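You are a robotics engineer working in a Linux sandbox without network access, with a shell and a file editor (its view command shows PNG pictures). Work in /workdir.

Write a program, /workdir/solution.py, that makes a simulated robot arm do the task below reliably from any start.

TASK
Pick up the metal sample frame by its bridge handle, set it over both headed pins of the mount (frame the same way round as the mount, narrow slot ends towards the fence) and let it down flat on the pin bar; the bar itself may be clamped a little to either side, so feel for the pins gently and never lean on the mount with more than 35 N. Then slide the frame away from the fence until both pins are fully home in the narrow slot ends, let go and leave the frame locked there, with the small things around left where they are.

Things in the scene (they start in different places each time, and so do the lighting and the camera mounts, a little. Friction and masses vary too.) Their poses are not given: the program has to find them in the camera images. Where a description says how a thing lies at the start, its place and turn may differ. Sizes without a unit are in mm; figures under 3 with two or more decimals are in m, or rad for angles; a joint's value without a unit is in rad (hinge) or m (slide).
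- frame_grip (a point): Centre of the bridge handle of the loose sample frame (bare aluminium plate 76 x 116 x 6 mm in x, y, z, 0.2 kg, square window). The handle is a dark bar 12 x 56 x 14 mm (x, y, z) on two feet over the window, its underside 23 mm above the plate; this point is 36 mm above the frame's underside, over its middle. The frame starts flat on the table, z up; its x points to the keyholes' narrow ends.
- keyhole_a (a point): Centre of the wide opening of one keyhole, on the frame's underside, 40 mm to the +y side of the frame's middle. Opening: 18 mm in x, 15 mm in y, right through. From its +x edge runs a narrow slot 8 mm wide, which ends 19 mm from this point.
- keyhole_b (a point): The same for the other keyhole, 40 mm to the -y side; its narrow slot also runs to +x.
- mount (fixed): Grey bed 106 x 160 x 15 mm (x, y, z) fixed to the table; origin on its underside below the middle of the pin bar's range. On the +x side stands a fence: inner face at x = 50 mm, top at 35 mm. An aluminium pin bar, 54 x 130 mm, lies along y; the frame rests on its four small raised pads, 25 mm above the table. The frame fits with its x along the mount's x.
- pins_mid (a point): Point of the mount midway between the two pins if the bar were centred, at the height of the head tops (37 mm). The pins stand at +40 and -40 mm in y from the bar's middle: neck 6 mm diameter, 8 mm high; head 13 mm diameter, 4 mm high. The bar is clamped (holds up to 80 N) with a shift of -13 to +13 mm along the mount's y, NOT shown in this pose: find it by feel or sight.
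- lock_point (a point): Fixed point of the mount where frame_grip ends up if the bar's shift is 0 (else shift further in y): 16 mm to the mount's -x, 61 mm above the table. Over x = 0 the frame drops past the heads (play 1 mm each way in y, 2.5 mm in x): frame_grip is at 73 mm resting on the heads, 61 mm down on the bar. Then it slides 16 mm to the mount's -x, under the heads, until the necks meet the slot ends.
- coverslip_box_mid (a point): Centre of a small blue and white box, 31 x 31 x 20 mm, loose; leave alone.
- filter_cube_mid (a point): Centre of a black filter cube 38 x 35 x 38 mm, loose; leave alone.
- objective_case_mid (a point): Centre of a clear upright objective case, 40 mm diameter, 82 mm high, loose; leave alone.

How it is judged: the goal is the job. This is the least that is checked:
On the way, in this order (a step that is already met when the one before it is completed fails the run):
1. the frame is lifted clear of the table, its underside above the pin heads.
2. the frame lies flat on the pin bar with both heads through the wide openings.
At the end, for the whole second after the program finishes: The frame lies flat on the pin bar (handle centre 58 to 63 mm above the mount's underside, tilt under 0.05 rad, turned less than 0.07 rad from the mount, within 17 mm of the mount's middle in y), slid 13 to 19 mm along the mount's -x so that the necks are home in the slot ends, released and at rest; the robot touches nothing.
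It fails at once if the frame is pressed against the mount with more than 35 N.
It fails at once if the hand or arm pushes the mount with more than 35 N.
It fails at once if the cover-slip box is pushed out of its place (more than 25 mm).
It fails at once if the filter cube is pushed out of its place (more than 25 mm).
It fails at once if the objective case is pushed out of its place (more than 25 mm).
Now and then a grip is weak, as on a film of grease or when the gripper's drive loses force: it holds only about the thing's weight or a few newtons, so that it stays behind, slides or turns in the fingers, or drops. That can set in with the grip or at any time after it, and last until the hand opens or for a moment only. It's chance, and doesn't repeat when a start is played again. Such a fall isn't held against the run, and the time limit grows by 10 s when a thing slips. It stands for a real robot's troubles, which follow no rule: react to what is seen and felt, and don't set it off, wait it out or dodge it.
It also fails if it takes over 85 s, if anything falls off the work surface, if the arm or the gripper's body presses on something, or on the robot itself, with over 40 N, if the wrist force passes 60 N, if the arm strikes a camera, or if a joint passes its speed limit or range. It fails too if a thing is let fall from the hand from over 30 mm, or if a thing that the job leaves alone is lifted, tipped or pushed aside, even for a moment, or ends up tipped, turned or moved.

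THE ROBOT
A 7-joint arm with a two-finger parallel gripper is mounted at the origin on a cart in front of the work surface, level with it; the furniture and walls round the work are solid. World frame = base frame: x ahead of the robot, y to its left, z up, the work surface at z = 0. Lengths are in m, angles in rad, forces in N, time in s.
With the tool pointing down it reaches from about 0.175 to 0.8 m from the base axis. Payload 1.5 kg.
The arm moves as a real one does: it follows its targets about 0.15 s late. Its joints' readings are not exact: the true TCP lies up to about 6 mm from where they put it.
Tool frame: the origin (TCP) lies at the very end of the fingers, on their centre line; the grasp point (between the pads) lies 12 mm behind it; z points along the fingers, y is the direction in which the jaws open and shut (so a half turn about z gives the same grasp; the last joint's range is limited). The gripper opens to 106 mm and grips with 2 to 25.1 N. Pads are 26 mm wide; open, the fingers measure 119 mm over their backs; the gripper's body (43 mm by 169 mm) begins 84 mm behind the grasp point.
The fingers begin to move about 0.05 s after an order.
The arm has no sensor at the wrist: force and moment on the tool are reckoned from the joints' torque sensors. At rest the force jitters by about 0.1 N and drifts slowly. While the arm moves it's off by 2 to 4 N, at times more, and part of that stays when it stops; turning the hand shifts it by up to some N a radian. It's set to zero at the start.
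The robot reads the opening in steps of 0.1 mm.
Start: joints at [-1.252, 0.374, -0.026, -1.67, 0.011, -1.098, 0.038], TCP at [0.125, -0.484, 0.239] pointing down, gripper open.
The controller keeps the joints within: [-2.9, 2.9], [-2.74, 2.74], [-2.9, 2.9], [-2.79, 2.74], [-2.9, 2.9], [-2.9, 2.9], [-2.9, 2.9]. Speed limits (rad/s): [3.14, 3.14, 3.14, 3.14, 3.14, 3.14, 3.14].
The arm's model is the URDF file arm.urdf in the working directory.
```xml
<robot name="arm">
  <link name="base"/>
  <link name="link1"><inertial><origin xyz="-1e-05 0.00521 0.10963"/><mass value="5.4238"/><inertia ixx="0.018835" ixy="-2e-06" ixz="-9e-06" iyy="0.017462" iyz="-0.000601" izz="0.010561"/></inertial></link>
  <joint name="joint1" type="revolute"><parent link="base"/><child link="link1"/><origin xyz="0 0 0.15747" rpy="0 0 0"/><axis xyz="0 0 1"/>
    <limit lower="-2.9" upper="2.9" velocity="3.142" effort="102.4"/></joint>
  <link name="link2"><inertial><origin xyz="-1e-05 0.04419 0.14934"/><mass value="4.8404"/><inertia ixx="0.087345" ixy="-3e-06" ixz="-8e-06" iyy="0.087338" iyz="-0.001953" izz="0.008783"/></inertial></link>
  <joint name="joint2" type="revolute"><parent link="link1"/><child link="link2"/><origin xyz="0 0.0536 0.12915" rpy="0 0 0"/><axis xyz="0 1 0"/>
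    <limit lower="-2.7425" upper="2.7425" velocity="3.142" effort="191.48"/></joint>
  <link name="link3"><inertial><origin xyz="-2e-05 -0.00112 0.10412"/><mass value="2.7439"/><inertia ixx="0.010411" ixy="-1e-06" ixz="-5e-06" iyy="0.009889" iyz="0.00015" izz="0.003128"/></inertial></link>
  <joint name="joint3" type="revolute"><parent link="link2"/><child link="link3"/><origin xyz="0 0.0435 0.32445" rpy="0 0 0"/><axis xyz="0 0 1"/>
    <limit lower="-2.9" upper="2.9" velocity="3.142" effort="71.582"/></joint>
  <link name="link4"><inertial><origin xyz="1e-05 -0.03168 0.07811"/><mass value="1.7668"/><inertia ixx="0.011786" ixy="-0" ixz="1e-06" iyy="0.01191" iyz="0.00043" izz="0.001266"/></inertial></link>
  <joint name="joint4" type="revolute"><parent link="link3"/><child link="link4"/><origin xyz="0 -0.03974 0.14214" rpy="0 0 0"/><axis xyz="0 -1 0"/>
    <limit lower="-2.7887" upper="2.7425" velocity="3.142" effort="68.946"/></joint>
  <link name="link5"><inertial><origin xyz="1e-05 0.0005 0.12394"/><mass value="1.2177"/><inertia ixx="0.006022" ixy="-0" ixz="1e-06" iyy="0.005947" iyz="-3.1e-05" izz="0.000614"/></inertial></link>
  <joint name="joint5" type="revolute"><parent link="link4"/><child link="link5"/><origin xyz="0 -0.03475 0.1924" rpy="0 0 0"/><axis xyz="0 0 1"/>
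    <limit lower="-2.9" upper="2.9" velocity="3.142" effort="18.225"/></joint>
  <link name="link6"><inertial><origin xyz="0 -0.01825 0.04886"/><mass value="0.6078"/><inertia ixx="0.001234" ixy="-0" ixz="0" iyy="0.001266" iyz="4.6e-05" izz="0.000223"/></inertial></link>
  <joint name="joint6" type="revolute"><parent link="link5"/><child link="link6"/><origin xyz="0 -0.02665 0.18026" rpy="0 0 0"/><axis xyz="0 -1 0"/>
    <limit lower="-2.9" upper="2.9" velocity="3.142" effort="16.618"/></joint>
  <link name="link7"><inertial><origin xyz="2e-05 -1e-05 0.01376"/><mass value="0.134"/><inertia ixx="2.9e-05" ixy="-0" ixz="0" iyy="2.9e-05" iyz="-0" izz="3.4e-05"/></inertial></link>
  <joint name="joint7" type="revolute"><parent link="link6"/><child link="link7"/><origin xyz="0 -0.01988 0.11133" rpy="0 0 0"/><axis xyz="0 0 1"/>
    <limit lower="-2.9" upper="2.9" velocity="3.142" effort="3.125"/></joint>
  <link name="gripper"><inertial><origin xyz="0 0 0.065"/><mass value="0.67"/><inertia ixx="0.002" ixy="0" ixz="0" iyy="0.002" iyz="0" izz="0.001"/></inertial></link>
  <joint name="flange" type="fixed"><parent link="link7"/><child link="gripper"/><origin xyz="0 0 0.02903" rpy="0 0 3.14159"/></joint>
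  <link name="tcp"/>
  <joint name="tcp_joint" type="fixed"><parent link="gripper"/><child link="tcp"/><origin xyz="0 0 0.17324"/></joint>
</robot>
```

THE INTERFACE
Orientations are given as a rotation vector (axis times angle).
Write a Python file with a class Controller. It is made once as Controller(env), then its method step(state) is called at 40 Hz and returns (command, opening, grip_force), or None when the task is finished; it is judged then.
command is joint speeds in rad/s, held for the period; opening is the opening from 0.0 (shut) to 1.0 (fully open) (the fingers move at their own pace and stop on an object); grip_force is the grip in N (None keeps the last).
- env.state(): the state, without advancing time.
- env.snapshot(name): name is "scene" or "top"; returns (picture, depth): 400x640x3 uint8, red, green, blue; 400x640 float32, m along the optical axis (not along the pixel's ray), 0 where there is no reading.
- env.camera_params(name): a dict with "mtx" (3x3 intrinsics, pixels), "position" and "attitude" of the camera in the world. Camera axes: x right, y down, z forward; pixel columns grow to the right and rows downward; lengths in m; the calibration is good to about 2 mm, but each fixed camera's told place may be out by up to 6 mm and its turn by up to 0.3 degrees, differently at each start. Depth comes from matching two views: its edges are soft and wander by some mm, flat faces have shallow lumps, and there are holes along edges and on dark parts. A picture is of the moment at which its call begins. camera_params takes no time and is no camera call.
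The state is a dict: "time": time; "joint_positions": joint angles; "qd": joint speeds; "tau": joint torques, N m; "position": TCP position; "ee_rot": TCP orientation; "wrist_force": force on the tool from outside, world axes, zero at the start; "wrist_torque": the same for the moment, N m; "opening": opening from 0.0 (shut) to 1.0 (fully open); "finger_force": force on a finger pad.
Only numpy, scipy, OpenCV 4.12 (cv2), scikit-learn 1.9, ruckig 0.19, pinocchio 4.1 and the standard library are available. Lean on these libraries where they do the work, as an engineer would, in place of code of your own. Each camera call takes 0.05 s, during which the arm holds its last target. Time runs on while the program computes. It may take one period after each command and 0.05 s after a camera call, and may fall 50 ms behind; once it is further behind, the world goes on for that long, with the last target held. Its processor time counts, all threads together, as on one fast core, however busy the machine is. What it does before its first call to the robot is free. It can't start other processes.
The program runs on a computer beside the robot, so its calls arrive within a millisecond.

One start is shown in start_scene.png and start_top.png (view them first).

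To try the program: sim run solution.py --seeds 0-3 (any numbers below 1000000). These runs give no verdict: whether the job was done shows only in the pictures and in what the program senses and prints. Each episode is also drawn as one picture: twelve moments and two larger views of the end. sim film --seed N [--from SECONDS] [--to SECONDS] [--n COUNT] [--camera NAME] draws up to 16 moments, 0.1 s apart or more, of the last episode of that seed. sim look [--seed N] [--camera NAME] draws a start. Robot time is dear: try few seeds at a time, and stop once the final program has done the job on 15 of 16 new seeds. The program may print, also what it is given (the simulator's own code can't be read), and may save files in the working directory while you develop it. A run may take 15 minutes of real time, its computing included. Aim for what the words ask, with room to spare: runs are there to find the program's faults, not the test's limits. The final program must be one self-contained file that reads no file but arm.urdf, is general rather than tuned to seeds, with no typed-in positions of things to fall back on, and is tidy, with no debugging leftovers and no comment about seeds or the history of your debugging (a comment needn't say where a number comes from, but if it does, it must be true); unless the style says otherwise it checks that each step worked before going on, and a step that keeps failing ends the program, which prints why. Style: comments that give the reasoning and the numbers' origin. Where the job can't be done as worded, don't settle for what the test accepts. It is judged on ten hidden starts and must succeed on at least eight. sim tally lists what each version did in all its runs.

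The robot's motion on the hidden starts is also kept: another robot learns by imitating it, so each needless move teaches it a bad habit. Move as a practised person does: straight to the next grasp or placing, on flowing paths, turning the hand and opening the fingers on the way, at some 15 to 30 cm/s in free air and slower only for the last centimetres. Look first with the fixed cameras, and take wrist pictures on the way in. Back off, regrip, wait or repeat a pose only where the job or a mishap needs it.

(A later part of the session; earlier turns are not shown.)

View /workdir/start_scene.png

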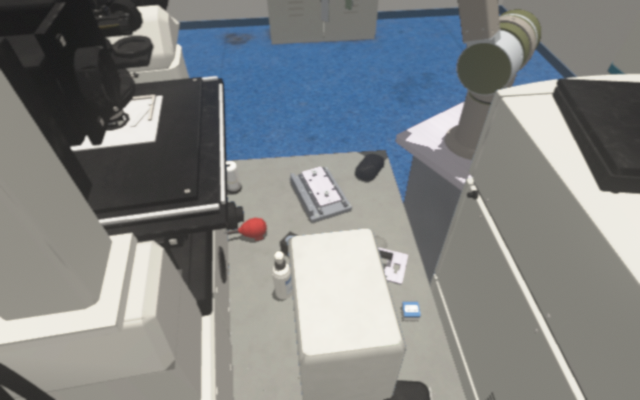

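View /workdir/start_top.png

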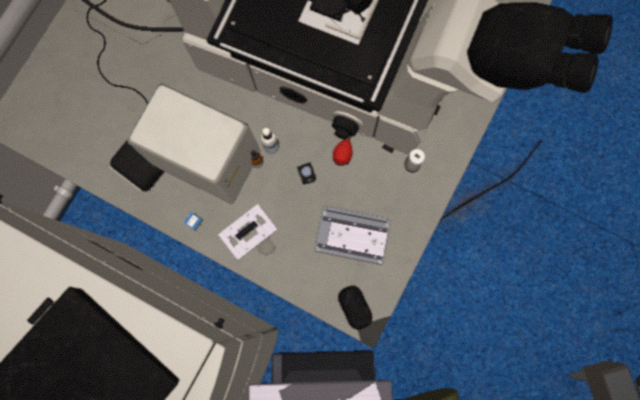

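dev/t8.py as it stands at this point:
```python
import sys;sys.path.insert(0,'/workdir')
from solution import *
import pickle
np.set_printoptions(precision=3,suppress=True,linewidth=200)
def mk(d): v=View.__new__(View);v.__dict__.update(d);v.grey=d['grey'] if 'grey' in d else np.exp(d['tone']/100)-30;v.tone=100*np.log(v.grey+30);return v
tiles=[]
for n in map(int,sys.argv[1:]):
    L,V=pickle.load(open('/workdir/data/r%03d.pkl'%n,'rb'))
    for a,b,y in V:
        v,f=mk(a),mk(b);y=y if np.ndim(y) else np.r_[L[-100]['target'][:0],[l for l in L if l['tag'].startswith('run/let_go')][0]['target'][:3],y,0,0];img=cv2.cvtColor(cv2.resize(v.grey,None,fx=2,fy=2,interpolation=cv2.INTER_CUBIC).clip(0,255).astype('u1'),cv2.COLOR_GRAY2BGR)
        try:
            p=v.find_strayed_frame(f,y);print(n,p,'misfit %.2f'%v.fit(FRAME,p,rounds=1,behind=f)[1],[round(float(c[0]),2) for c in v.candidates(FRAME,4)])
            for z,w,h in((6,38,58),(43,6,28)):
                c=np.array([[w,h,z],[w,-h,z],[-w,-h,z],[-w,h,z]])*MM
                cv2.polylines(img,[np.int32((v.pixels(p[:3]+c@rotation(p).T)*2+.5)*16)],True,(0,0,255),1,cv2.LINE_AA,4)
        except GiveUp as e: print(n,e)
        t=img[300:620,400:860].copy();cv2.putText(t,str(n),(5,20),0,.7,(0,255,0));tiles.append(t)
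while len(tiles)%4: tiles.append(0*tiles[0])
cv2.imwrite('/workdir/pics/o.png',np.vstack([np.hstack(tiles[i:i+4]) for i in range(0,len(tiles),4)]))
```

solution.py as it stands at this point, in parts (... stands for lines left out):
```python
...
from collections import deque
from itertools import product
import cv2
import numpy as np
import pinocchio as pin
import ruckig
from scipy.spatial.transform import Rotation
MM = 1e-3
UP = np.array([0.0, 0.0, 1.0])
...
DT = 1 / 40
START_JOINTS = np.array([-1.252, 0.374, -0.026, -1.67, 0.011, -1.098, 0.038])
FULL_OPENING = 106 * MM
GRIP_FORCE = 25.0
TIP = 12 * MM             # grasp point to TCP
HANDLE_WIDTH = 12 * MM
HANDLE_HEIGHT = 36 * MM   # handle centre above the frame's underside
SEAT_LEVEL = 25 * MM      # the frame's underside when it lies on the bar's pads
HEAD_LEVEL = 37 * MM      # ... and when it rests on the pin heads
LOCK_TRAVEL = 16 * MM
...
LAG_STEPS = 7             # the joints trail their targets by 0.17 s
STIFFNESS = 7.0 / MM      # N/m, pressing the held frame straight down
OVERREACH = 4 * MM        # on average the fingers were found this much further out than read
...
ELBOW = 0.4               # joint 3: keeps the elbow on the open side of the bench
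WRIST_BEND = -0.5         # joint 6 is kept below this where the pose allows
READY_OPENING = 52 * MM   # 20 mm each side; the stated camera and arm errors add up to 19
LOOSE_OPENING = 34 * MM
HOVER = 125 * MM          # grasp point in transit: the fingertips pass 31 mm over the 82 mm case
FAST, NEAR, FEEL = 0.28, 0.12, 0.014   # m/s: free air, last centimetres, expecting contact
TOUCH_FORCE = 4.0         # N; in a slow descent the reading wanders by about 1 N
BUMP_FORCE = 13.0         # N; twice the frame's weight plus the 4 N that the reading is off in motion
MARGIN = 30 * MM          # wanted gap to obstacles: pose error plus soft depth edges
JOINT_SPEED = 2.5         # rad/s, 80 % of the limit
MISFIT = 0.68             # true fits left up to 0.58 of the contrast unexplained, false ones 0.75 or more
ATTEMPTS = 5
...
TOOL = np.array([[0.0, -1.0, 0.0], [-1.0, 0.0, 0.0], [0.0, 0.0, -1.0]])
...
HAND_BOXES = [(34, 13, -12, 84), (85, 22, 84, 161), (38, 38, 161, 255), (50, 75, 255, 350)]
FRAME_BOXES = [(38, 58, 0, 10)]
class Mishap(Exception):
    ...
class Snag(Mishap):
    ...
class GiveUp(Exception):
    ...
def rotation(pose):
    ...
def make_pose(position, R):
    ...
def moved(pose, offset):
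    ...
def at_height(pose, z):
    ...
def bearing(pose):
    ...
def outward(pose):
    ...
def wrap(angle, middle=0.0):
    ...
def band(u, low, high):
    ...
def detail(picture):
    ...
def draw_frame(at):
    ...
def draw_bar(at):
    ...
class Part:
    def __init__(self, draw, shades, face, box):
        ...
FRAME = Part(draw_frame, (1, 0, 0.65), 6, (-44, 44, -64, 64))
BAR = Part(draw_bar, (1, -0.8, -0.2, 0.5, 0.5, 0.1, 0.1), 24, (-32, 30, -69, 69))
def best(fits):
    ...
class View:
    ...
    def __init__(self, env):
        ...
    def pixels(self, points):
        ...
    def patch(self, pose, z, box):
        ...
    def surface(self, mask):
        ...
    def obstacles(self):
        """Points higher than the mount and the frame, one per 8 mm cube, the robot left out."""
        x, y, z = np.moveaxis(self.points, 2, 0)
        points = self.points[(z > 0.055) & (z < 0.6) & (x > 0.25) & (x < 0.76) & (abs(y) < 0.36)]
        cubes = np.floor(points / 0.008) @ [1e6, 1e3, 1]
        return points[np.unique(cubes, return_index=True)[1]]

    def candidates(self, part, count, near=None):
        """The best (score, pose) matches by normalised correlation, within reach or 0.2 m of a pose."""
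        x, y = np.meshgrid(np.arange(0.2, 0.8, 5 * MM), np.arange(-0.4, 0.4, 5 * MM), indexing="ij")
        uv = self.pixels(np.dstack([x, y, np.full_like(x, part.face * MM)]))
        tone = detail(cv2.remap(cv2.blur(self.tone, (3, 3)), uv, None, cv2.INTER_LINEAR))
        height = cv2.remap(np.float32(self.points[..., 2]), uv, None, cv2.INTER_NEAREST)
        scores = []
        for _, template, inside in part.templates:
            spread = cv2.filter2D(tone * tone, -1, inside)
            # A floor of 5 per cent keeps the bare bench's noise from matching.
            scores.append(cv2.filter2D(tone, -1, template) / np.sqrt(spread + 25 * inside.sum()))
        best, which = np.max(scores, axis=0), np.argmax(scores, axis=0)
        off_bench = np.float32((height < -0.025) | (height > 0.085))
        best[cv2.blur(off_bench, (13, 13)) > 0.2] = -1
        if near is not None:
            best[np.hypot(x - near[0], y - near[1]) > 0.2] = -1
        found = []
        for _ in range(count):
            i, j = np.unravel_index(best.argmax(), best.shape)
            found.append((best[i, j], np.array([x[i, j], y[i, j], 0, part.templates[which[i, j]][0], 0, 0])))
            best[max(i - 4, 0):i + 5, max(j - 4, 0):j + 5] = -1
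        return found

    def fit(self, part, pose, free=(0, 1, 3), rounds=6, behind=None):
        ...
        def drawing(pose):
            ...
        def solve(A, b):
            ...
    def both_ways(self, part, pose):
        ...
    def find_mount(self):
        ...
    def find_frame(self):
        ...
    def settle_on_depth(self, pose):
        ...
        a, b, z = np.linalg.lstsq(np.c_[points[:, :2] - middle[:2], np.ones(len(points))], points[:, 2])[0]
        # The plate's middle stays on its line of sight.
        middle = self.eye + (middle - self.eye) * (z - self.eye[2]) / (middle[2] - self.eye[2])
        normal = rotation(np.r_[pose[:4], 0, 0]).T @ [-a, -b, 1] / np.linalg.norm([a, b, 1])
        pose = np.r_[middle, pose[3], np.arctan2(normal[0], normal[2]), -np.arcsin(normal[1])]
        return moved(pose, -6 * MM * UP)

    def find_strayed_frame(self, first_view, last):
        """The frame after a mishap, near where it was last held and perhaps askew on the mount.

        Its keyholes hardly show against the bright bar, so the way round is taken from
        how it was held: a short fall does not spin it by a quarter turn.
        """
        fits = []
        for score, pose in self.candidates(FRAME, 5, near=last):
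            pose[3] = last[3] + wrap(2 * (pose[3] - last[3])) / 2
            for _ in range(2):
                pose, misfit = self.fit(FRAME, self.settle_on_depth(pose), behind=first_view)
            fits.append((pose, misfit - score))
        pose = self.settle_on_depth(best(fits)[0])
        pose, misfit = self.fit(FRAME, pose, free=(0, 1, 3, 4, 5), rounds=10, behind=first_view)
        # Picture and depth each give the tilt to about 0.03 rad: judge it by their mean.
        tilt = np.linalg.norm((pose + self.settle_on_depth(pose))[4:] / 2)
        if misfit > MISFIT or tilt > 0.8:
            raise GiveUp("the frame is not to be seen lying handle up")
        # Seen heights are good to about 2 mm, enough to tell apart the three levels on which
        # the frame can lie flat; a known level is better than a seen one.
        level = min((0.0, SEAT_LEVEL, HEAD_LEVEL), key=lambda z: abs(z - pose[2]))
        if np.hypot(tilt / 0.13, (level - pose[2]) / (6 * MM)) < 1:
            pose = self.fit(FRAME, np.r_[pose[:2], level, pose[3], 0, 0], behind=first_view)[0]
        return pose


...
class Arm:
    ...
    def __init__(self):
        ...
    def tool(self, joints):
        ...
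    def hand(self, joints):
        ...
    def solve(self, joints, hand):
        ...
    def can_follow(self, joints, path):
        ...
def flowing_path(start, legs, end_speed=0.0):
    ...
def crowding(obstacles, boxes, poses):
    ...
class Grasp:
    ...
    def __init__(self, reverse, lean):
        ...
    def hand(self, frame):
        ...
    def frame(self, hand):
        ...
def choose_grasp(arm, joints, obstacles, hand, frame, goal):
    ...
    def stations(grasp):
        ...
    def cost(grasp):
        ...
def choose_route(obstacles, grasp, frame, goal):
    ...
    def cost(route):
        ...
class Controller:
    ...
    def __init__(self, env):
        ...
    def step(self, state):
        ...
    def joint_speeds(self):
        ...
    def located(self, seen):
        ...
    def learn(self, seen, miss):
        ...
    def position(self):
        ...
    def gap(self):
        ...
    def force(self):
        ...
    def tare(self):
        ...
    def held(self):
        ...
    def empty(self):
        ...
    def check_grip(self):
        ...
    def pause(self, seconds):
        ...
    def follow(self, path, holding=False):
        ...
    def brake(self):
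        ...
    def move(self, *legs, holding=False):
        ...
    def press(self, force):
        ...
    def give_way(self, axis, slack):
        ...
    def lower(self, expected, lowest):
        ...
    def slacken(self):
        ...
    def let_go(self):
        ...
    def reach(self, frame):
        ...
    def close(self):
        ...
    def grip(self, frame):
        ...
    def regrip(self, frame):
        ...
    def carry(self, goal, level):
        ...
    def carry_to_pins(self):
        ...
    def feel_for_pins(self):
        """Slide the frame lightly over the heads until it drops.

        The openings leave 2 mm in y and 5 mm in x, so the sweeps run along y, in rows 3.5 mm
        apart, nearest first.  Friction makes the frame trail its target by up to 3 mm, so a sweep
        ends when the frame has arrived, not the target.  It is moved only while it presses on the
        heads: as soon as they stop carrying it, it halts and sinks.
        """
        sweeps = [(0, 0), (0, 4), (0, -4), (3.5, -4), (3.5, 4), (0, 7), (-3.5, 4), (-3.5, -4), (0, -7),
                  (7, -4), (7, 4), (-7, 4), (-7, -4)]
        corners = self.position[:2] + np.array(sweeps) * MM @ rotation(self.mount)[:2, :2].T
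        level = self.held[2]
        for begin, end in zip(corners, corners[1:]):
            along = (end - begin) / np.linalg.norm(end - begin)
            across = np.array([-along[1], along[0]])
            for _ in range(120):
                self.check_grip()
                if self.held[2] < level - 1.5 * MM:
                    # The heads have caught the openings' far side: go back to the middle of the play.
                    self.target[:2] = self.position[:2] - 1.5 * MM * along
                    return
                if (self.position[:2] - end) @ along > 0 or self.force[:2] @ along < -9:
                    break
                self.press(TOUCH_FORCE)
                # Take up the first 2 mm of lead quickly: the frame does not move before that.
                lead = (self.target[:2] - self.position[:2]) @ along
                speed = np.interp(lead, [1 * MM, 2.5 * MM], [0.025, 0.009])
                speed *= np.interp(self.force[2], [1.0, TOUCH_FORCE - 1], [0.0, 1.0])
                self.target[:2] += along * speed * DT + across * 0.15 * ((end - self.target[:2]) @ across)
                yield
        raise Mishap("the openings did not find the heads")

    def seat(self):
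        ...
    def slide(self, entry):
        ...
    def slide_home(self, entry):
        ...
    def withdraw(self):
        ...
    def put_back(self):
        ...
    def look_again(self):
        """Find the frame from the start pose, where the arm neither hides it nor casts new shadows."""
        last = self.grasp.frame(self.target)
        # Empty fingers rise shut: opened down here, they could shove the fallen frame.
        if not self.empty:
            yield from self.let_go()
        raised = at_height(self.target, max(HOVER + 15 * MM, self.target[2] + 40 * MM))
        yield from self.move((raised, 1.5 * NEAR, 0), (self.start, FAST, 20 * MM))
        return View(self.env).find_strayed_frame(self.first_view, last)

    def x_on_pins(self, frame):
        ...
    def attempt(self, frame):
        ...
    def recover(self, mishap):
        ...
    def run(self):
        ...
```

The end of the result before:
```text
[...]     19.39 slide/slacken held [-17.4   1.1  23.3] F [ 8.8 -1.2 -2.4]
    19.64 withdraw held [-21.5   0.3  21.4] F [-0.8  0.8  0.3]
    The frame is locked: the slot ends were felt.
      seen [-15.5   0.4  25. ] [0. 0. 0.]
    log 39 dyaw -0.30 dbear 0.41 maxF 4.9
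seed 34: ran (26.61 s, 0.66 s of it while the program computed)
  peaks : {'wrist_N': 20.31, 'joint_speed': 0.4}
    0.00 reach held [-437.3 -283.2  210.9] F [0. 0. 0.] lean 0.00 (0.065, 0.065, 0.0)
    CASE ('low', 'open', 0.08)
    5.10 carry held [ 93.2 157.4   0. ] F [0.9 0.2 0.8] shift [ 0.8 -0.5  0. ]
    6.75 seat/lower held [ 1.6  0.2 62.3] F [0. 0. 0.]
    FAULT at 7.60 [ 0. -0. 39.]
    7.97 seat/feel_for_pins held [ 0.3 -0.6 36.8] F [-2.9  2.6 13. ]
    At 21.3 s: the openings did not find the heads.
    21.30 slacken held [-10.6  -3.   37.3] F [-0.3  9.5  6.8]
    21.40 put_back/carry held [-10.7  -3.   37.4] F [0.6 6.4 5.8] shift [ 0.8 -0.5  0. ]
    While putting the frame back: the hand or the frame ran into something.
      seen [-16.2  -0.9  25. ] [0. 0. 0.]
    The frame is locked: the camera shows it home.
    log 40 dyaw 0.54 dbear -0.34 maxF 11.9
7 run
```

```bash
cd /workdir; python - <<'E'
s=open('/workdir/solution.py').read()
def rep(a,b,n=1):
    global s
    assert s.count(a)==n,(s.count(a),a)
    s=s.replace(a,b)
rep('''    def candidates(self, part, count, near=None):
        """The best (score, pose) matches by normalised correlation, within reach or 0.2 m of a pose."""''','''    def candidates(self, part, count, before=None):
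        """The best (score, pose) matches within reach, by normalised correlation.

        A tilted part matches poorly, so places that differ from the view `before` get a head start.
        """''')
rep('''        best, which = np.max''','''        score, which = np.max''')
rep('''        best[cv2.blur(off_bench, (13, 13)) > 0.2] = -1
        if near is not None:
            best[np.hypot(x - near[0], y - near[1]) > 0.2] = -1
''','''        score[cv2.blur(off_bench, (13, 13)) > 0.2] = -1
        if before is not None:
            changed = np.float32(abs(self.tone - before.tone) > 15)
            score += 0.4 * np.minimum(cv2.blur(cv2.remap(changed, uv, None, cv2.INTER_LINEAR), (13, 13)), 0.4)
''')
rep("np.unravel_index(best.argmax(), best.shape)","np.unravel_index(score.argmax(), score.shape)")
rep("found.append((best[i, j]","found.append((score[i, j]")
rep("            best[max(i - 4","            score[max(i - 4")
rep("self.candidates(FRAME, 5, near=last)","self.candidates(FRAME, 5, before=first_view)")
rep("first_view, last):","first_view, last_yaw):")
rep("pose[3] = last[3] + wrap(2 * (pose[3] - last[3])) / 2","pose[3] = last_yaw + wrap(2 * (pose[3] - last_yaw)) / 2")
rep("The frame after a mishap, near where it was last held and perhaps askew on the mount.","The frame after a mishap, when it may lie askew on the mount.")
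rep("last = self.grasp.frame(self.target)","last_yaw = self.grasp.frame(self.target)[3]")
rep("self.first_view, last)","self.first_view, last_yaw)")
rep('''        level = self.held[2]
''','''        level, blocked = self.held[2], 0
''')
rep('''                if (self.position[:2] - end) @ along > 0 or self.force[:2] @ along < -9:
                    break
''','''                if (self.position[:2] - end) @ along > 0:
                    break
                # Friction on the heads is below 9 N.  Blocked twice, the frame is round the pins already.
                if self.force[:2] @ along < -9:
                    blocked += 1
                    if blocked == 2:
                        raise Snag("the frame is hemmed in sideways")
                    break
''')
open('/workdir/solution.py','w').write(s)
t=open('/workdir/dev/t8.py').read()
import re
t=re.sub(r"y=y if np.ndim.*?0,0\];","y=y[3] if np.ndim(y) else y;",t)
open('/workdir/dev/t8.py','w').write(t)
E
python dev/t8.py $(seq 4 19) $(seq 21 40) | cut -c1-62 | awk '{print}' | column -c 200; cat solution.py
```

```text
"""Lock the sample frame on the two headed pins of the mount.

The top camera gives the poses of the frame and of the pin bar before the arm
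moves.  Camera and arm may disagree by a centimetre, but nearly equally at both
places, so the disagreement mostly cancels: along the handle it is carried along
in the grip, and across the handle it is measured by the first touch of a finger.
The wrist hides the held frame from the camera, so what is left is found by feel.

Lengths are in m unless they are said to be in mm or are multiplied by MM.
A pose is [x, y, z, yaw, pitch, roll] (z-y-x Euler angles).  The frame's origin is
the middle of its underside, the mount's is on the table midway between the pins,
and the hand's is the grasp point, with x along the jaws' travel and z up the wrist.
"""
from collections import deque
from itertools import product

import cv2
import numpy as np
import pinocchio as pin
import ruckig
from scipy.spatial.transform import Rotation

MM = 1e-3
UP = np.array([0.0, 0.0, 1.0])

# ---- From the task description ----
DT = 1 / 40
START_JOINTS = np.array([-1.252, 0.374, -0.026, -1.67, 0.011, -1.098, 0.038])
FULL_OPENING = 106 * MM
GRIP_FORCE = 25.0
TIP = 12 * MM             # grasp point to TCP
HANDLE_WIDTH = 12 * MM
HANDLE_HEIGHT = 36 * MM   # handle centre above the frame's underside
SEAT_LEVEL = 25 * MM      # the frame's underside when it lies on the bar's pads
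HEAD_LEVEL = 37 * MM      # ... and when it rests on the pin heads
LOCK_TRAVEL = 16 * MM

# ---- Measured on this arm ----
LAG_STEPS = 7             # the joints trail their targets by 0.17 s
STIFFNESS = 7.0 / MM      # N/m, pressing the held frame straight down
OVERREACH = 4 * MM        # on average the fingers were found this much further out than read

# ---- Choices ----
ELBOW = 0.4               # joint 3: keeps the elbow on the open side of the bench
WRIST_BEND = -0.5         # joint 6 is kept below this where the pose allows
READY_OPENING = 52 * MM   # 20 mm each side; the stated camera and arm errors add up to 19
LOOSE_OPENING = 34 * MM
HOVER = 125 * MM          # grasp point in transit: the fingertips pass 31 mm over the 82 mm case
FAST, NEAR, FEEL = 0.28, 0.12, 0.014   # m/s: free air, last centimetres, expecting contact
TOUCH_FORCE = 4.0         # N; in a slow descent the reading wanders by about 1 N
BUMP_FORCE = 13.0         # N; twice the frame's weight plus the 4 N that the reading is off in motion
MARGIN = 30 * MM          # wanted gap to obstacles: pose error plus soft depth edges
JOINT_SPEED = 2.5         # rad/s, 80 % of the limit
MISFIT = 0.68             # true fits left up to 0.58 of the contrast unexplained, false ones 0.75 or more
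ATTEMPTS = 5

# Hand axes to tool axes (tool z points down the fingers, tool y along the jaws' travel).
TOOL = np.array([[0.0, -1.0, 0.0], [-1.0, 0.0, 0.0], [0.0, 0.0, -1.0]])
# Collision boxes (half x, half y, lowest z, highest z; mm).  The fingers and the body are
# from the task description, neck and wrist are estimated from the URDF and pictures.
HAND_BOXES = [(34, 13, -12, 84), (85, 22, 84, 161), (38, 38, 161, 255), (50, 75, 255, 350)]
FRAME_BOXES = [(38, 58, 0, 10)]


class Mishap(Exception):
    """A step did not work; a fresh attempt may."""


class Snag(Mishap):
    """A mishap that leaves the frame lying on the mount, perhaps hooked: it must not be lifted blindly."""


class GiveUp(Exception):
    """The job cannot be carried on."""


def rotation(pose):
    return pin.rpy.rpyToMatrix(pose[5], pose[4], pose[3])


def make_pose(position, R):
    return np.r_[position, pin.rpy.matrixToRpy(R)[::-1]]


def moved(pose, offset):
    """The pose shifted by an offset along its own axes."""
    return np.r_[pose[:3] + rotation(pose) @ offset, pose[3:]]


def at_height(pose, z):
    return np.r_[pose[:2], z, pose[3:]]


def bearing(pose):
    return np.arctan2(pose[1], pose[0])


def outward(pose):
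    return np.array([np.cos(bearing(pose)), np.sin(bearing(pose)), 0.0])


def wrap(angle, middle=0.0):
    return middle + (angle - middle + np.pi) % (2 * np.pi) - np.pi


# =============================== Seeing ===============================
# A pixel covers 2.3 mm and the keyholes have 1 mm of play, so poses come from fitting
# a drawing of the part to all its pixels.  A drawing is a list of coverage maps, one per
# material, whose shades are solved for, which makes it indifferent to the lighting.
# A shadow scales the brightness, so only local differences of its logarithm are compared:
# then a shadow across a part spoils nothing but the pixels along its own edge.
# at(z) gives the part's own x and y (mm) where each pixel's ray meets the level z (mm).
# Sizes that the task does not give were measured in rectified top pictures; the bar's
# place along x was checked against where locked frames come to lie.

def band(u, low, high):
    """Coverage of low < u < high under the camera's blur of about one pixel."""
    return 0.5 * (np.tanh((u - low) / 2.3) - np.tanh((u - high) / 2.3))


def detail(picture):
    """What is finer than about 10 mm in a picture of 5 mm cells."""
    return picture - cv2.GaussianBlur(picture, (0, 0), 1.5)


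def draw_frame(at):
    x, y = at(6)
    window = band(x, -18, 18) * band(y, -18, 18)
    keyholes = band(x, -9, 9) * band(abs(y), 32.5, 47.5) + band(x, 9, 19) * band(abs(y), 36, 44)
    plate = band(x, -38, 38) * band(y, -58, 58) - window - keyholes
    # Seen askew, the handle covers everything between its top and bottom outlines.
    (x, y), (x_low, y_low) = at(41), at(28)
    dx, dy = x - x_low, y - y_low
    handle = (band(x, np.minimum(dx, 0) - 6, np.maximum(dx, 0) + 6)
              * band(y, np.minimum(dy, 0) - 28, np.maximum(dy, 0) + 28))
    x, y = at(14)
    handle = np.maximum(handle, band(x, -6, 6) * band(abs(y), 20, 28))
    plate = plate * (1 - handle)
    return [plate, handle, 1 - plate - handle]


def draw_bar(at):
    x, y = at(24)
    across, along = band(x, -28, 26), band(y, -65, 65)
    pads = (band(x, 15, 20) + band(x, -25.5, -20.5)) * band(abs(y), 23.5, 28.5)
    x_head, y_head = at(34)
    heads = band(x_head, -6, 6) * band(abs(y_head), 34, 46)
    ends, rails = across * (1 - along), 1 - across
    # Each side gets shades of its own, so that a shadow on one does not pull the fit over.
    return [across * along, pads, heads, ends * (y > 0), ends * (y <= 0), rails * (x > 0),
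            rails * (x <= 0), across * band(y, 65, 68), across * band(y, -68, -65)]


class Part:
    def __init__(self, draw, shades, face, box):
        self.draw = draw
        self.face = face    # height of the bright top face, mm
        self.box = box      # x and y range that the drawing is good for, mm
        # Zero-mean templates for the coarse search: 5 mm cells, every 7.5 degrees.
        self.templates = []
        u, v = (np.indices((33, 33)) - 16) * 5.0
        for yaw in np.arange(-np.pi / 2, np.pi / 2, np.pi / 24):
            x, y = np.cos(yaw) * u + np.sin(yaw) * v, np.cos(yaw) * v - np.sin(yaw) * u
            inside = (x > box[0] - 2) & (x < box[1] + 2) & (y > box[2]) & (y < box[3])
            picture = detail(sum(s * c for s, c in zip(shades, draw(lambda z: (x, y)))))
            picture = (picture - picture[inside].mean()) * inside
            picture /= np.linalg.norm(picture)
            self.templates.append((yaw, np.float32(picture), np.float32(inside)))


FRAME = Part(draw_frame, (1, 0, 0.65), 6, (-44, 44, -64, 64))
BAR = Part(draw_bar, (1, -0.8, -0.2, 0.5, 0.5, 0.1, 0.1), 24, (-32, 30, -69, 69))


def best(fits):
    """The (pose, misfit) with the least misfit."""
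    return min(fits, key=lambda result: result[1])


class View:
    """A picture from the top camera (the scene camera's view is often blocked)."""

    def __init__(self, env):
        camera = env.camera_params("top")
        self.K, self.eye = camera["mtx"], np.array(camera["position"])
        self.R = Rotation.from_rotvec(camera["attitude"]).as_matrix()
        picture, depth = env.snapshot("top")
        # In per cent; the 30 grey levels added keep the noise of dark pixels from counting much.
        self.tone = 100 * np.log(picture.mean(axis=2, dtype=np.float32) + 30)
        depth = cv2.medianBlur(depth, 5)
        v, u = np.indices(depth.shape)
        self.rays = np.dstack([u, v, np.ones_like(u)]) @ (self.R @ np.linalg.inv(self.K)).T
        self.points = self.eye + self.rays * np.where(depth > 0, depth, np.nan)[..., None]
        # The bench is at z = 0, so its seen height is the error of all seen heights.
        x, y, z = np.moveaxis(self.points, 2, 0)
        bench = (x > 0.3) & (x < 0.7) & (abs(y) < 0.25) & (abs(z) < 0.015)
        if not bench.any():
            raise GiveUp("the top camera does not show the bench")
        self.points[..., 2] -= np.median(z[bench])

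    def pixels(self, points):
        u = (points - self.eye) @ self.R @ self.K.T
        return np.float32(u[..., :2] / u[..., 2:])

    def patch(self, pose, z, box):
        """Mask of the pixels that show a rectangle (mm) at a part's level z (mm)."""
        x0, x1, y0, y1 = box
        corners = np.array([[x0, y0, z], [x1, y0, z], [x1, y1, z], [x0, y1, z]]) * MM
        outline = self.pixels(pose[:3] + corners @ rotation(pose).T)
        mask = np.zeros(self.tone.shape, np.uint8)
        return cv2.fillConvexPoly(mask, np.int32(outline.round()), 1) > 0

    def surface(self, mask):
        points = self.points[mask]
        return points[np.isfinite(points[:, 2])]

    def obstacles(self):
        """Points higher than the mount and the frame, one per 8 mm cube, the robot left out."""
        x, y, z = np.moveaxis(self.points, 2, 0)
        points = self.points[(z > 0.055) & (z < 0.6) & (x > 0.25) & (x < 0.76) & (abs(y) < 0.36)]
        cubes = np.floor(points / 0.008) @ [1e6, 1e3, 1]
        return points[np.unique(cubes, return_index=True)[1]]

    def candidates(self, part, count, before=None):
        """The best (score, pose) matches within reach, by normalised correlation.

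        A tilted part matches poorly, so places that differ from the view `before` get a head start.
        """
        x, y = np.meshgrid(np.arange(0.2, 0.8, 5 * MM), np.arange(-0.4, 0.4, 5 * MM), indexing="ij")
        uv = self.pixels(np.dstack([x, y, np.full_like(x, part.face * MM)]))
        tone = detail(cv2.remap(cv2.blur(self.tone, (3, 3)), uv, None, cv2.INTER_LINEAR))
        height = cv2.remap(np.float32(self.points[..., 2]), uv, None, cv2.INTER_NEAREST)
        scores = []
        for _, template, inside in part.templates:
            spread = cv2.filter2D(tone * tone, -1, inside)
            # A floor of 5 per cent keeps the bare bench's noise from matching.
            scores.append(cv2.filter2D(tone, -1, template) / np.sqrt(spread + 25 * inside.sum()))
        score, which = np.max(scores, axis=0), np.argmax(scores, axis=0)
        off_bench = np.float32((height < -0.025) | (height > 0.085))
        score[cv2.blur(off_bench, (13, 13)) > 0.2] = -1
        if before is not None:
            changed = np.float32(abs(self.tone - before.tone) > 15)
            score += 0.4 * np.minimum(cv2.blur(cv2.remap(changed, uv, None, cv2.INTER_LINEAR), (13, 13)), 0.4)
        found = []
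        for _ in range(count):
            i, j = np.unravel_index(score.argmax(), score.shape)
            found.append((score[i, j], np.array([x[i, j], y[i, j], 0, part.templates[which[i, j]][0], 0, 0])))
            score[max(i - 4, 0):i + 5, max(j - 4, 0):j + 5] = -1
        return found

    def fit(self, part, pose, free=(0, 1, 3), rounds=6, behind=None):
        """Gauss-Newton fit of the free pose entries; returns the pose and its misfit.

        Shadows count as outliers.  `behind` is an earlier view of what lies under the part.
        """
        mask = self.patch(pose, part.face, part.box)
        left, top, width, height = cv2.boundingRect(mask.view(np.uint8))
        window = np.s_[top:top + height, left:left + width]
        inside = mask[window]
        rays, tone = self.rays[window][inside], self.tone[window][inside]
        # Pairs of pixels three apart, along rows and along columns: an edge's blur fits between them.
        index = np.full(inside.shape, -1)
        index[inside] = np.arange(len(rays))
        pairs = np.hstack([[index[:, 3:].ravel(), index[:, :-3].ravel()], [index[3:].ravel(), index[:-3].ravel()]])
        one, other = pairs[:, (pairs >= 0).all(axis=0)]
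        seen = tone[one] - tone[other]
        under = None if behind is None else behind.tone[window][inside] / 100
        nudges = np.diag([MM, MM, MM, 0.02, 0.02, 0.02])[list(free)]
        weight = np.ones_like(seen)

        def drawing(pose):
            R = rotation(pose)
            ex, ey, ez = (self.eye - pose[:3]) @ R / MM
            dx, dy, dz = (rays @ R).T
            maps = part.draw(lambda z: (np.float32(ex + dx / dz * (z - ez)), np.float32(ey + dy / dz * (z - ez))))
            if under is not None:
                maps.append(maps[-1] * (under - under.mean()))
            maps = np.float64(maps).T
            return maps[one] - maps[other]

        def solve(A, b):
            weighted = A.T * weight
            return np.linalg.solve(weighted @ A + 1e-3 * np.eye(A.shape[1]), weighted @ b)

        for _ in range(rounds):
            A = drawing(pose)
            shades = solve(A, seen)
            error = seen - A @ shades
            weight = 1 / (1 + (error / max(3 * np.median(abs(error)), 10)) ** 2)
            slopes = [(drawing(pose + 0.2 * d) - A) @ shades / 0.2 for d in nudges]
            pose = pose + np.clip(solve(np.column_stack([*slopes, A]), error)[:len(free)], -3, 3) @ nudges
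        # The misfit is the share of the contrast that stays unexplained.
        return pose, np.mean(abs(error)) / np.mean(abs(seen))

    def both_ways(self, part, pose):
        """Fits of a flat part for both ways round."""
        return [self.fit(part, start) for start in (pose, np.r_[pose[:3], wrap(pose[3] + np.pi), 0, 0])]

    def find_mount(self):
        pose = self.fit(BAR, self.candidates(BAR, 1)[0][1], rounds=4)[0]
        # The long rails leave the coarse match loose along them: scan for the bar's ends and pads.
        pose = best([self.fit(BAR, moved(pose, [0, y * MM, 0]), free=(), rounds=1) for y in range(-60, 61, 3)])[0]
        # The fence, 35 mm high, tells the +x side: opposite it there is only the bench.
        poses = [p for p, _ in self.both_ways(BAR, pose)]
        fences = [np.median(self.surface(self.patch(p, 30, (50, 58, -45, 45)))[:, 2]) for p in poses]
        pose, misfit = self.fit(BAR, poses[np.argmax(fences)])
        if misfit > MISFIT or not 0.015 < max(fences) < 0.05:
            raise GiveUp("the mount is not to be seen")
        return pose

    def find_frame(self):
        """The frame lying flat on the table; its keyholes tell which way round."""
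        pose = best([self.fit(FRAME, start, rounds=4) for _, start in self.candidates(FRAME, 2)])[0]
        pose, misfit = best(self.both_ways(FRAME, pose))
< truncated lines 315-669 >
...r lifts."""
        self.target[:2] = self.position[:2]
        yield from self.pause(0.1)

    def let_go(self):
        self.opening = max(self.opening, LOOSE_OPENING)
        for _ in range(60):
            yield
            if self.gap > LOOSE_OPENING - 10 * MM:
                return
        raise GiveUp("the gripper does not open")

    # ---- Steps of the job ----

    def reach(self, frame):
        """Bring the open hand round the handle: across, and down onto it."""
        hand = self.grasp.hand(self.located(frame))
        normal = rotation(frame)[:, 2]
        rise = max(HOVER - hand[2], 50 * MM)
        # Come in 50 mm higher if the gripper's body would otherwise sweep past furniture.
        above = min((np.r_[hand[:3] + normal * r / normal[2], hand[3:]] for r in (rise, rise + 50 * MM)),
                    key=lambda p: 300 * p[2] + crowding(self.obstacles, HAND_BOXES,
                                                        np.linspace(self.target, p, 30)[20:]))
        self.opening = READY_OPENING
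        yield from self.move((above, FAST, 0), (hand, NEAR, 40 * MM))

    def close(self):
        """Close on the handle; returns a point on the handle's mid-plane as it lay before.

        One finger arrives first and slides the frame to the middle.  The gap at that moment
        tells how far (to 0.4 mm at 60 mm/s), the reaction on the hand tells from which side.
        """
        jaws = rotation(self.target)[:, 0]
        self.opening, free_gap, place = self.gap, self.gap, self.position
        touch_gap, reaction = None, 0.0
        self.tare()
        # Moving fingers trail the order by 7 mm; at 12 mm they have been stopped.
        while self.opening > max(self.gap - 12 * MM, 0.0) and self.state["finger_force"] < GRIP_FORCE / 2:
            self.opening = max(self.opening - 0.06 * DT, 0.0)
            yield
            if touch_gap is None and self.state["finger_force"] < 0.15:
                self.tare()
                free_gap, place = self.gap, self.position
            else:
                touch_gap = touch_gap or (free_gap + self.gap) / 2
                reaction += (self.force @ jaws) * (self.gap > HANDLE_WIDTH + 0.5 * MM)
        self.opening = 0.0
        yield from self.pause(0.1)
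        if abs(self.gap - HANDLE_WIDTH) > 3 * MM:
            raise Snag("the fingers did not close on the handle")
        return place + jaws * np.sign(reaction) * ((touch_gap or self.gap) - self.gap) / 2

    def grip(self, frame):
        """Grip the frame at the pose where the arm expects it; returns how far off it lay."""
        yield from self.pause(LAG_STEPS * DT)
        handle = yield from self.close()
        if self.state["finger_force"] < GRIP_FORCE / 2:
            print("The grip feels weak: gripping again.")
            yield from self.let_go()
            yield from self.close()
        # Across the handle the frame is now centred; the other ways it is held as it was met.
        R = rotation(frame)
        self.grasp.offset = (self.position - frame[:3]) @ R * [0, 1, 1]
        return R[:, 0] * ((handle - moved(frame, self.grasp.offset)[:3]) @ R[:, 0])

    def regrip(self, frame):
        """Open and take a fresh hold of a frame that lies right under the hand."""
        yield from self.let_go()
        hand = self.grasp.hand(frame)
        yield from self.move((at_height(hand, self.target[2]), NEAR, 0), (hand, NEAR, 0))
        yield from self.grip(frame)

    def carry(self, goal, level):
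        """Lift the frame, take it over the goal and come down to the level, still sinking."""
        frame = self.grasp.frame(self.target)
        first, last, bow = self.route
        legs = []
        if frame[2] > 10 * MM:
            # On the mount it may be hooked under a head: creep until it is past the pins' 12 mm.
            legs.append((self.grasp.hand(at_height(frame, frame[2] + 14 * MM)), FEEL, 0))
        # The way across begins 20 mm below the top, when the frame is over its low neighbours.
        raised = self.grasp.hand(at_height(frame, max(first, frame[2] + 35 * MM)))
        over = self.grasp.hand(at_height(self.located(goal), last))
        legs.append((raised, 1.5 * NEAR, 0))
        if bow:
            legs += [((raised + over) / 2 - np.r_[bow, np.zeros(5)], FAST, 20 * MM), (over, FAST, 50 * MM)]
        else:
            legs.append((over, FAST, 20 * MM))
        legs.append((self.grasp.hand(at_height(self.located(goal), level)), NEAR, 12 * MM))
        yield from self.follow(flowing_path(self.target, legs, 2 * FEEL), holding=True)
        self.tare()

    def carry_to_pins(self):
        """Carry the frame over the pins; if it stays behind at the lift, grip it again on the spot."""
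        for _ in range(3):
            start = np.r_[self.position, self.target[3:]]
            try:
                yield from self.carry(self.mount, HEAD_LEVEL + 18 * MM)
                return
            except Mishap:
                # The fingertips leave the handle after 19 mm and need some 15 mm more to shut:
                # a frame lost within that has hardly left its place.
                if not self.empty or np.linalg.norm(self.lost_at - start[:3]) > 35 * MM:
                    raise
            print("The frame stayed behind: gripping again.")
            yield from self.regrip(self.grasp.frame(start))
        raise Snag("the frame keeps staying behind")

    def feel_for_pins(self):
        """Slide the frame lightly over the heads until it drops.

        The openings leave 2 mm in y and 5 mm in x, so the sweeps run along y, in rows 3.5 mm
        apart, nearest first.  Friction makes the frame trail its target by up to 3 mm, so a sweep
        ends when the frame has arrived, not the target.  It is moved only while it presses on the
        heads: as soon as they stop carrying it, it halts and sinks.
        """
        sweeps = [(0, 0), (0, 4), (0, -4), (3.5, -4), (3.5, 4), (0, 7), (-3.5, 4), (-3.5, -4), (0, -7),
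                  (7, -4), (7, 4), (-7, 4), (-7, -4)]
        corners = self.position[:2] + np.array(sweeps) * MM @ rotation(self.mount)[:2, :2].T
        level, blocked = self.held[2], 0
        for begin, end in zip(corners, corners[1:]):
            along = (end - begin) / np.linalg.norm(end - begin)
            across = np.array([-along[1], along[0]])
            for _ in range(120):
                self.check_grip()
                if self.held[2] < level - 1.5 * MM:
                    # The heads have caught the openings' far side: go back to the middle of the play.
                    self.target[:2] = self.position[:2] - 1.5 * MM * along
                    return
                if (self.position[:2] - end) @ along > 0:
                    break
                # Friction on the heads is below 9 N.  Blocked twice, the frame is round the pins already.
                if self.force[:2] @ along < -9:
                    blocked += 1
                    if blocked == 2:
                        raise Snag("the frame is hemmed in sideways")
                    break
                self.press(TOUCH_FORCE)
                # Take up the first 2 mm of lead quickly: the frame does not move before that.
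                lead = (self.target[:2] - self.position[:2]) @ along
                speed = np.interp(lead, [1 * MM, 2.5 * MM], [0.025, 0.009])
                speed *= np.interp(self.force[2], [1.0, TOUCH_FORCE - 1], [0.0, 1.0])
                self.target[:2] += along * speed * DT + across * 0.15 * ((end - self.target[:2]) @ across)
                yield
        raise Mishap("the openings did not find the heads")

    def seat(self):
        """Let the frame down over both heads onto the bar."""
        lowest = SEAT_LEVEL - 5 * MM
        yield from self.lower(HEAD_LEVEL, lowest)
        if self.held[2] > HEAD_LEVEL + 6 * MM:
            raise Mishap("the frame touched too early: it has shifted in the fingers")
        # Felt levels are good to 2 mm and a slip makes them read high, never low.  So a first
        # touch 4 mm below the head tops is past them, and so is a drop by most of the pins' 12 mm.
        through = max(HEAD_LEVEL - 4 * MM, self.held[2] - 8 * MM)
        for _ in range(3):
            if self.held[2] < through:
                # Ease off to a bare touch on the pads, so that friction does not pass for the stop.
                self.target[2] = self.sent[0][2] + (self.force[2] - 1.5) / STIFFNESS
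                return
            yield from self.feel_for_pins()
            yield from self.lower(HEAD_LEVEL, lowest)
        raise Snag("the frame sticks on the heads")

    def slide(self, entry):
        """Draw the frame away from the fence until the necks meet the slot ends.

        `entry` is the x at which the heads went through, within 2.5 mm of the openings' middle.
        So a neck can catch on the mouth of its slot up to 11.5 mm on, and is home after 13.5 to 18.5 mm.
        """
        x_axis, y_axis, _ = rotation(self.mount).T
        free_travel = entry - self.held[0]
        for _ in range(160):
            self.check_grip()
            if self.gap > HANDLE_WIDTH + 3 * MM:
                raise Snag("the fingers gave way in the slide")
            travel, push = entry - self.held[0], self.force @ x_axis
            if travel > LOCK_TRAVEL + 8 * MM:
                raise Mishap("the slide met no stop: the frame is not on the pins")
            # Sliding takes up to 3 N.  The slot ends are a hard stop (13 N/mm were measured),
            # whereas a frame that wedges under the heads builds up its force over millimetres.
            if push < 4.5:
                free_travel = travel
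            elif push > 8.5 and free_travel > 12.5 * MM and travel - free_travel < 1.2 * MM:
                yield from self.slacken()
                return
            elif push > 12:
                break
            self.target[:3] -= x_axis * DT * np.interp(travel, [8 * MM, 12 * MM], [0.025, FEEL])
            self.target[2] += DT * MM * max(self.force[2] - 3, 0)
            self.give_way(y_axis, 2.0)
            yield
        raise Snag("the frame sticks before the slot ends")

    def slide_home(self, entry):
        """Slide the seated frame home; returns whether what was felt leaves no doubt."""
        # A frame held as it was picked up was measured to land within 1 mm of the seat level.
        sure = self.held[2] < SEAT_LEVEL + 2 * MM and self.state["finger_force"] > GRIP_FORCE / 2
        if not sure:
            # Letting go lays a skewed frame flat on the pads.
            print("The grip is weak or has shifted: gripping again.")
            yield from self.slacken()
            yield from self.regrip(at_height(self.grasp.frame(self.target), SEAT_LEVEL))
            self.tare()
        yield from self.slide(entry)
        return sure

    def withdraw(self):
        yield from self.let_go()
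        yield from self.move((at_height(self.target, self.target[2] + 60 * MM), NEAR, 0))
        yield from self.pause(LAG_STEPS * DT)

    def put_back(self):
        """Set the frame down where it came from, where it lies flat and can be gripped afresh."""
        self.route = choose_route(self.obstacles, self.grasp, self.grasp.frame(self.target), self.home)
        yield from self.carry(self.home, 28 * MM)
        yield from self.lower(0.0, -10 * MM)

    def look_again(self):
        """Find the frame from the start pose, where the arm neither hides it nor casts new shadows."""
        last_yaw = self.grasp.frame(self.target)[3]
        # Empty fingers rise shut: opened down here, they could shove the fallen frame.
        if not self.empty:
            yield from self.let_go()
        raised = at_height(self.target, max(HOVER + 15 * MM, self.target[2] + 40 * MM))
        yield from self.move((raised, 1.5 * NEAR, 0), (self.start, FAST, 20 * MM))
        return View(self.env).find_strayed_frame(self.first_view, last_yaw)

    def x_on_pins(self, frame):
        """The mount's x of a frame that was seen lying on the bar round both necks, else None."""
        x, y, _ = (frame - self.mount)[:3] @ rotation(self.mount)
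        square = not frame[4:].any() and abs(wrap(frame[3] - self.mount[3])) < 0.15
        # A neck has 4.5 mm of room each way in y and 6 mm towards +x; add the camera's error.
        if square and frame[2] == SEAT_LEVEL and abs(y) < 6 * MM and -20 * MM < x < 8 * MM:
            return x
        return None

    def attempt(self, frame):
        """Take the frame from where it was seen towards the lock; True if it is surely there."""
        flat = not frame[4:].any()
        goal = self.mount if flat else self.home
        self.grasp = choose_grasp(self.arm, self.joints, self.obstacles, self.target, frame,
                                  at_height(goal, SEAT_LEVEL))
        self.route = choose_route(self.obstacles, self.grasp, frame, goal)
        yield from self.reach(frame)
        miss = yield from self.grip(self.located(frame))
        if not flat:
            # A tilt is not seen well enough to set the frame on the pins from this grip.
            yield from self.put_back()
            return False
        self.learn(frame, miss)
        if self.x_on_pins(frame) is not None:
            in_line = moved(self.located(self.mount), [self.held[0], 0, self.held[2]])
            yield from self.move((self.grasp.hand(in_line), FEEL, 0), holding=True)
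            self.tare()
            return (yield from self.slide_home(0.0))
        yield from self.carry_to_pins()
        yield from self.seat()
        return (yield from self.slide_home(self.held[0]))

    def recover(self, mishap):
        """Part with the frame safely: one that is still held, and free, goes back to the table."""
        print(f"At {self.state['time']:.1f} s: {mishap}.")
        if self.opening > 0 or self.empty:
            return
        yield from self.slacken()
        if not isinstance(mishap, Snag):
            try:
                yield from self.put_back()
            except Mishap as second:
                print(f"While putting the frame back: {second}.")

    def run(self):
        self.first_view = View(self.env)
        self.mount = self.first_view.find_mount()
        self.home = frame = self.first_view.find_frame()
        self.obstacles = self.first_view.obstacles()
        for _ in range(ATTEMPTS):
            try:
                if (yield from self.attempt(frame)):
                    yield from self.withdraw()
                    print("The frame is locked: the slot ends were felt.")
                    return
            except Mishap as mishap:
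                yield from self.recover(mishap)
            frame = yield from self.look_again()
            x = self.x_on_pins(frame)
            if x is not None and x < -LOCK_TRAVEL + MM:
                print("The frame is locked: the camera shows it home.")
                return
        raise GiveUp(f"the frame is not locked after {ATTEMPTS} attempts")
bash: column: command not found
```

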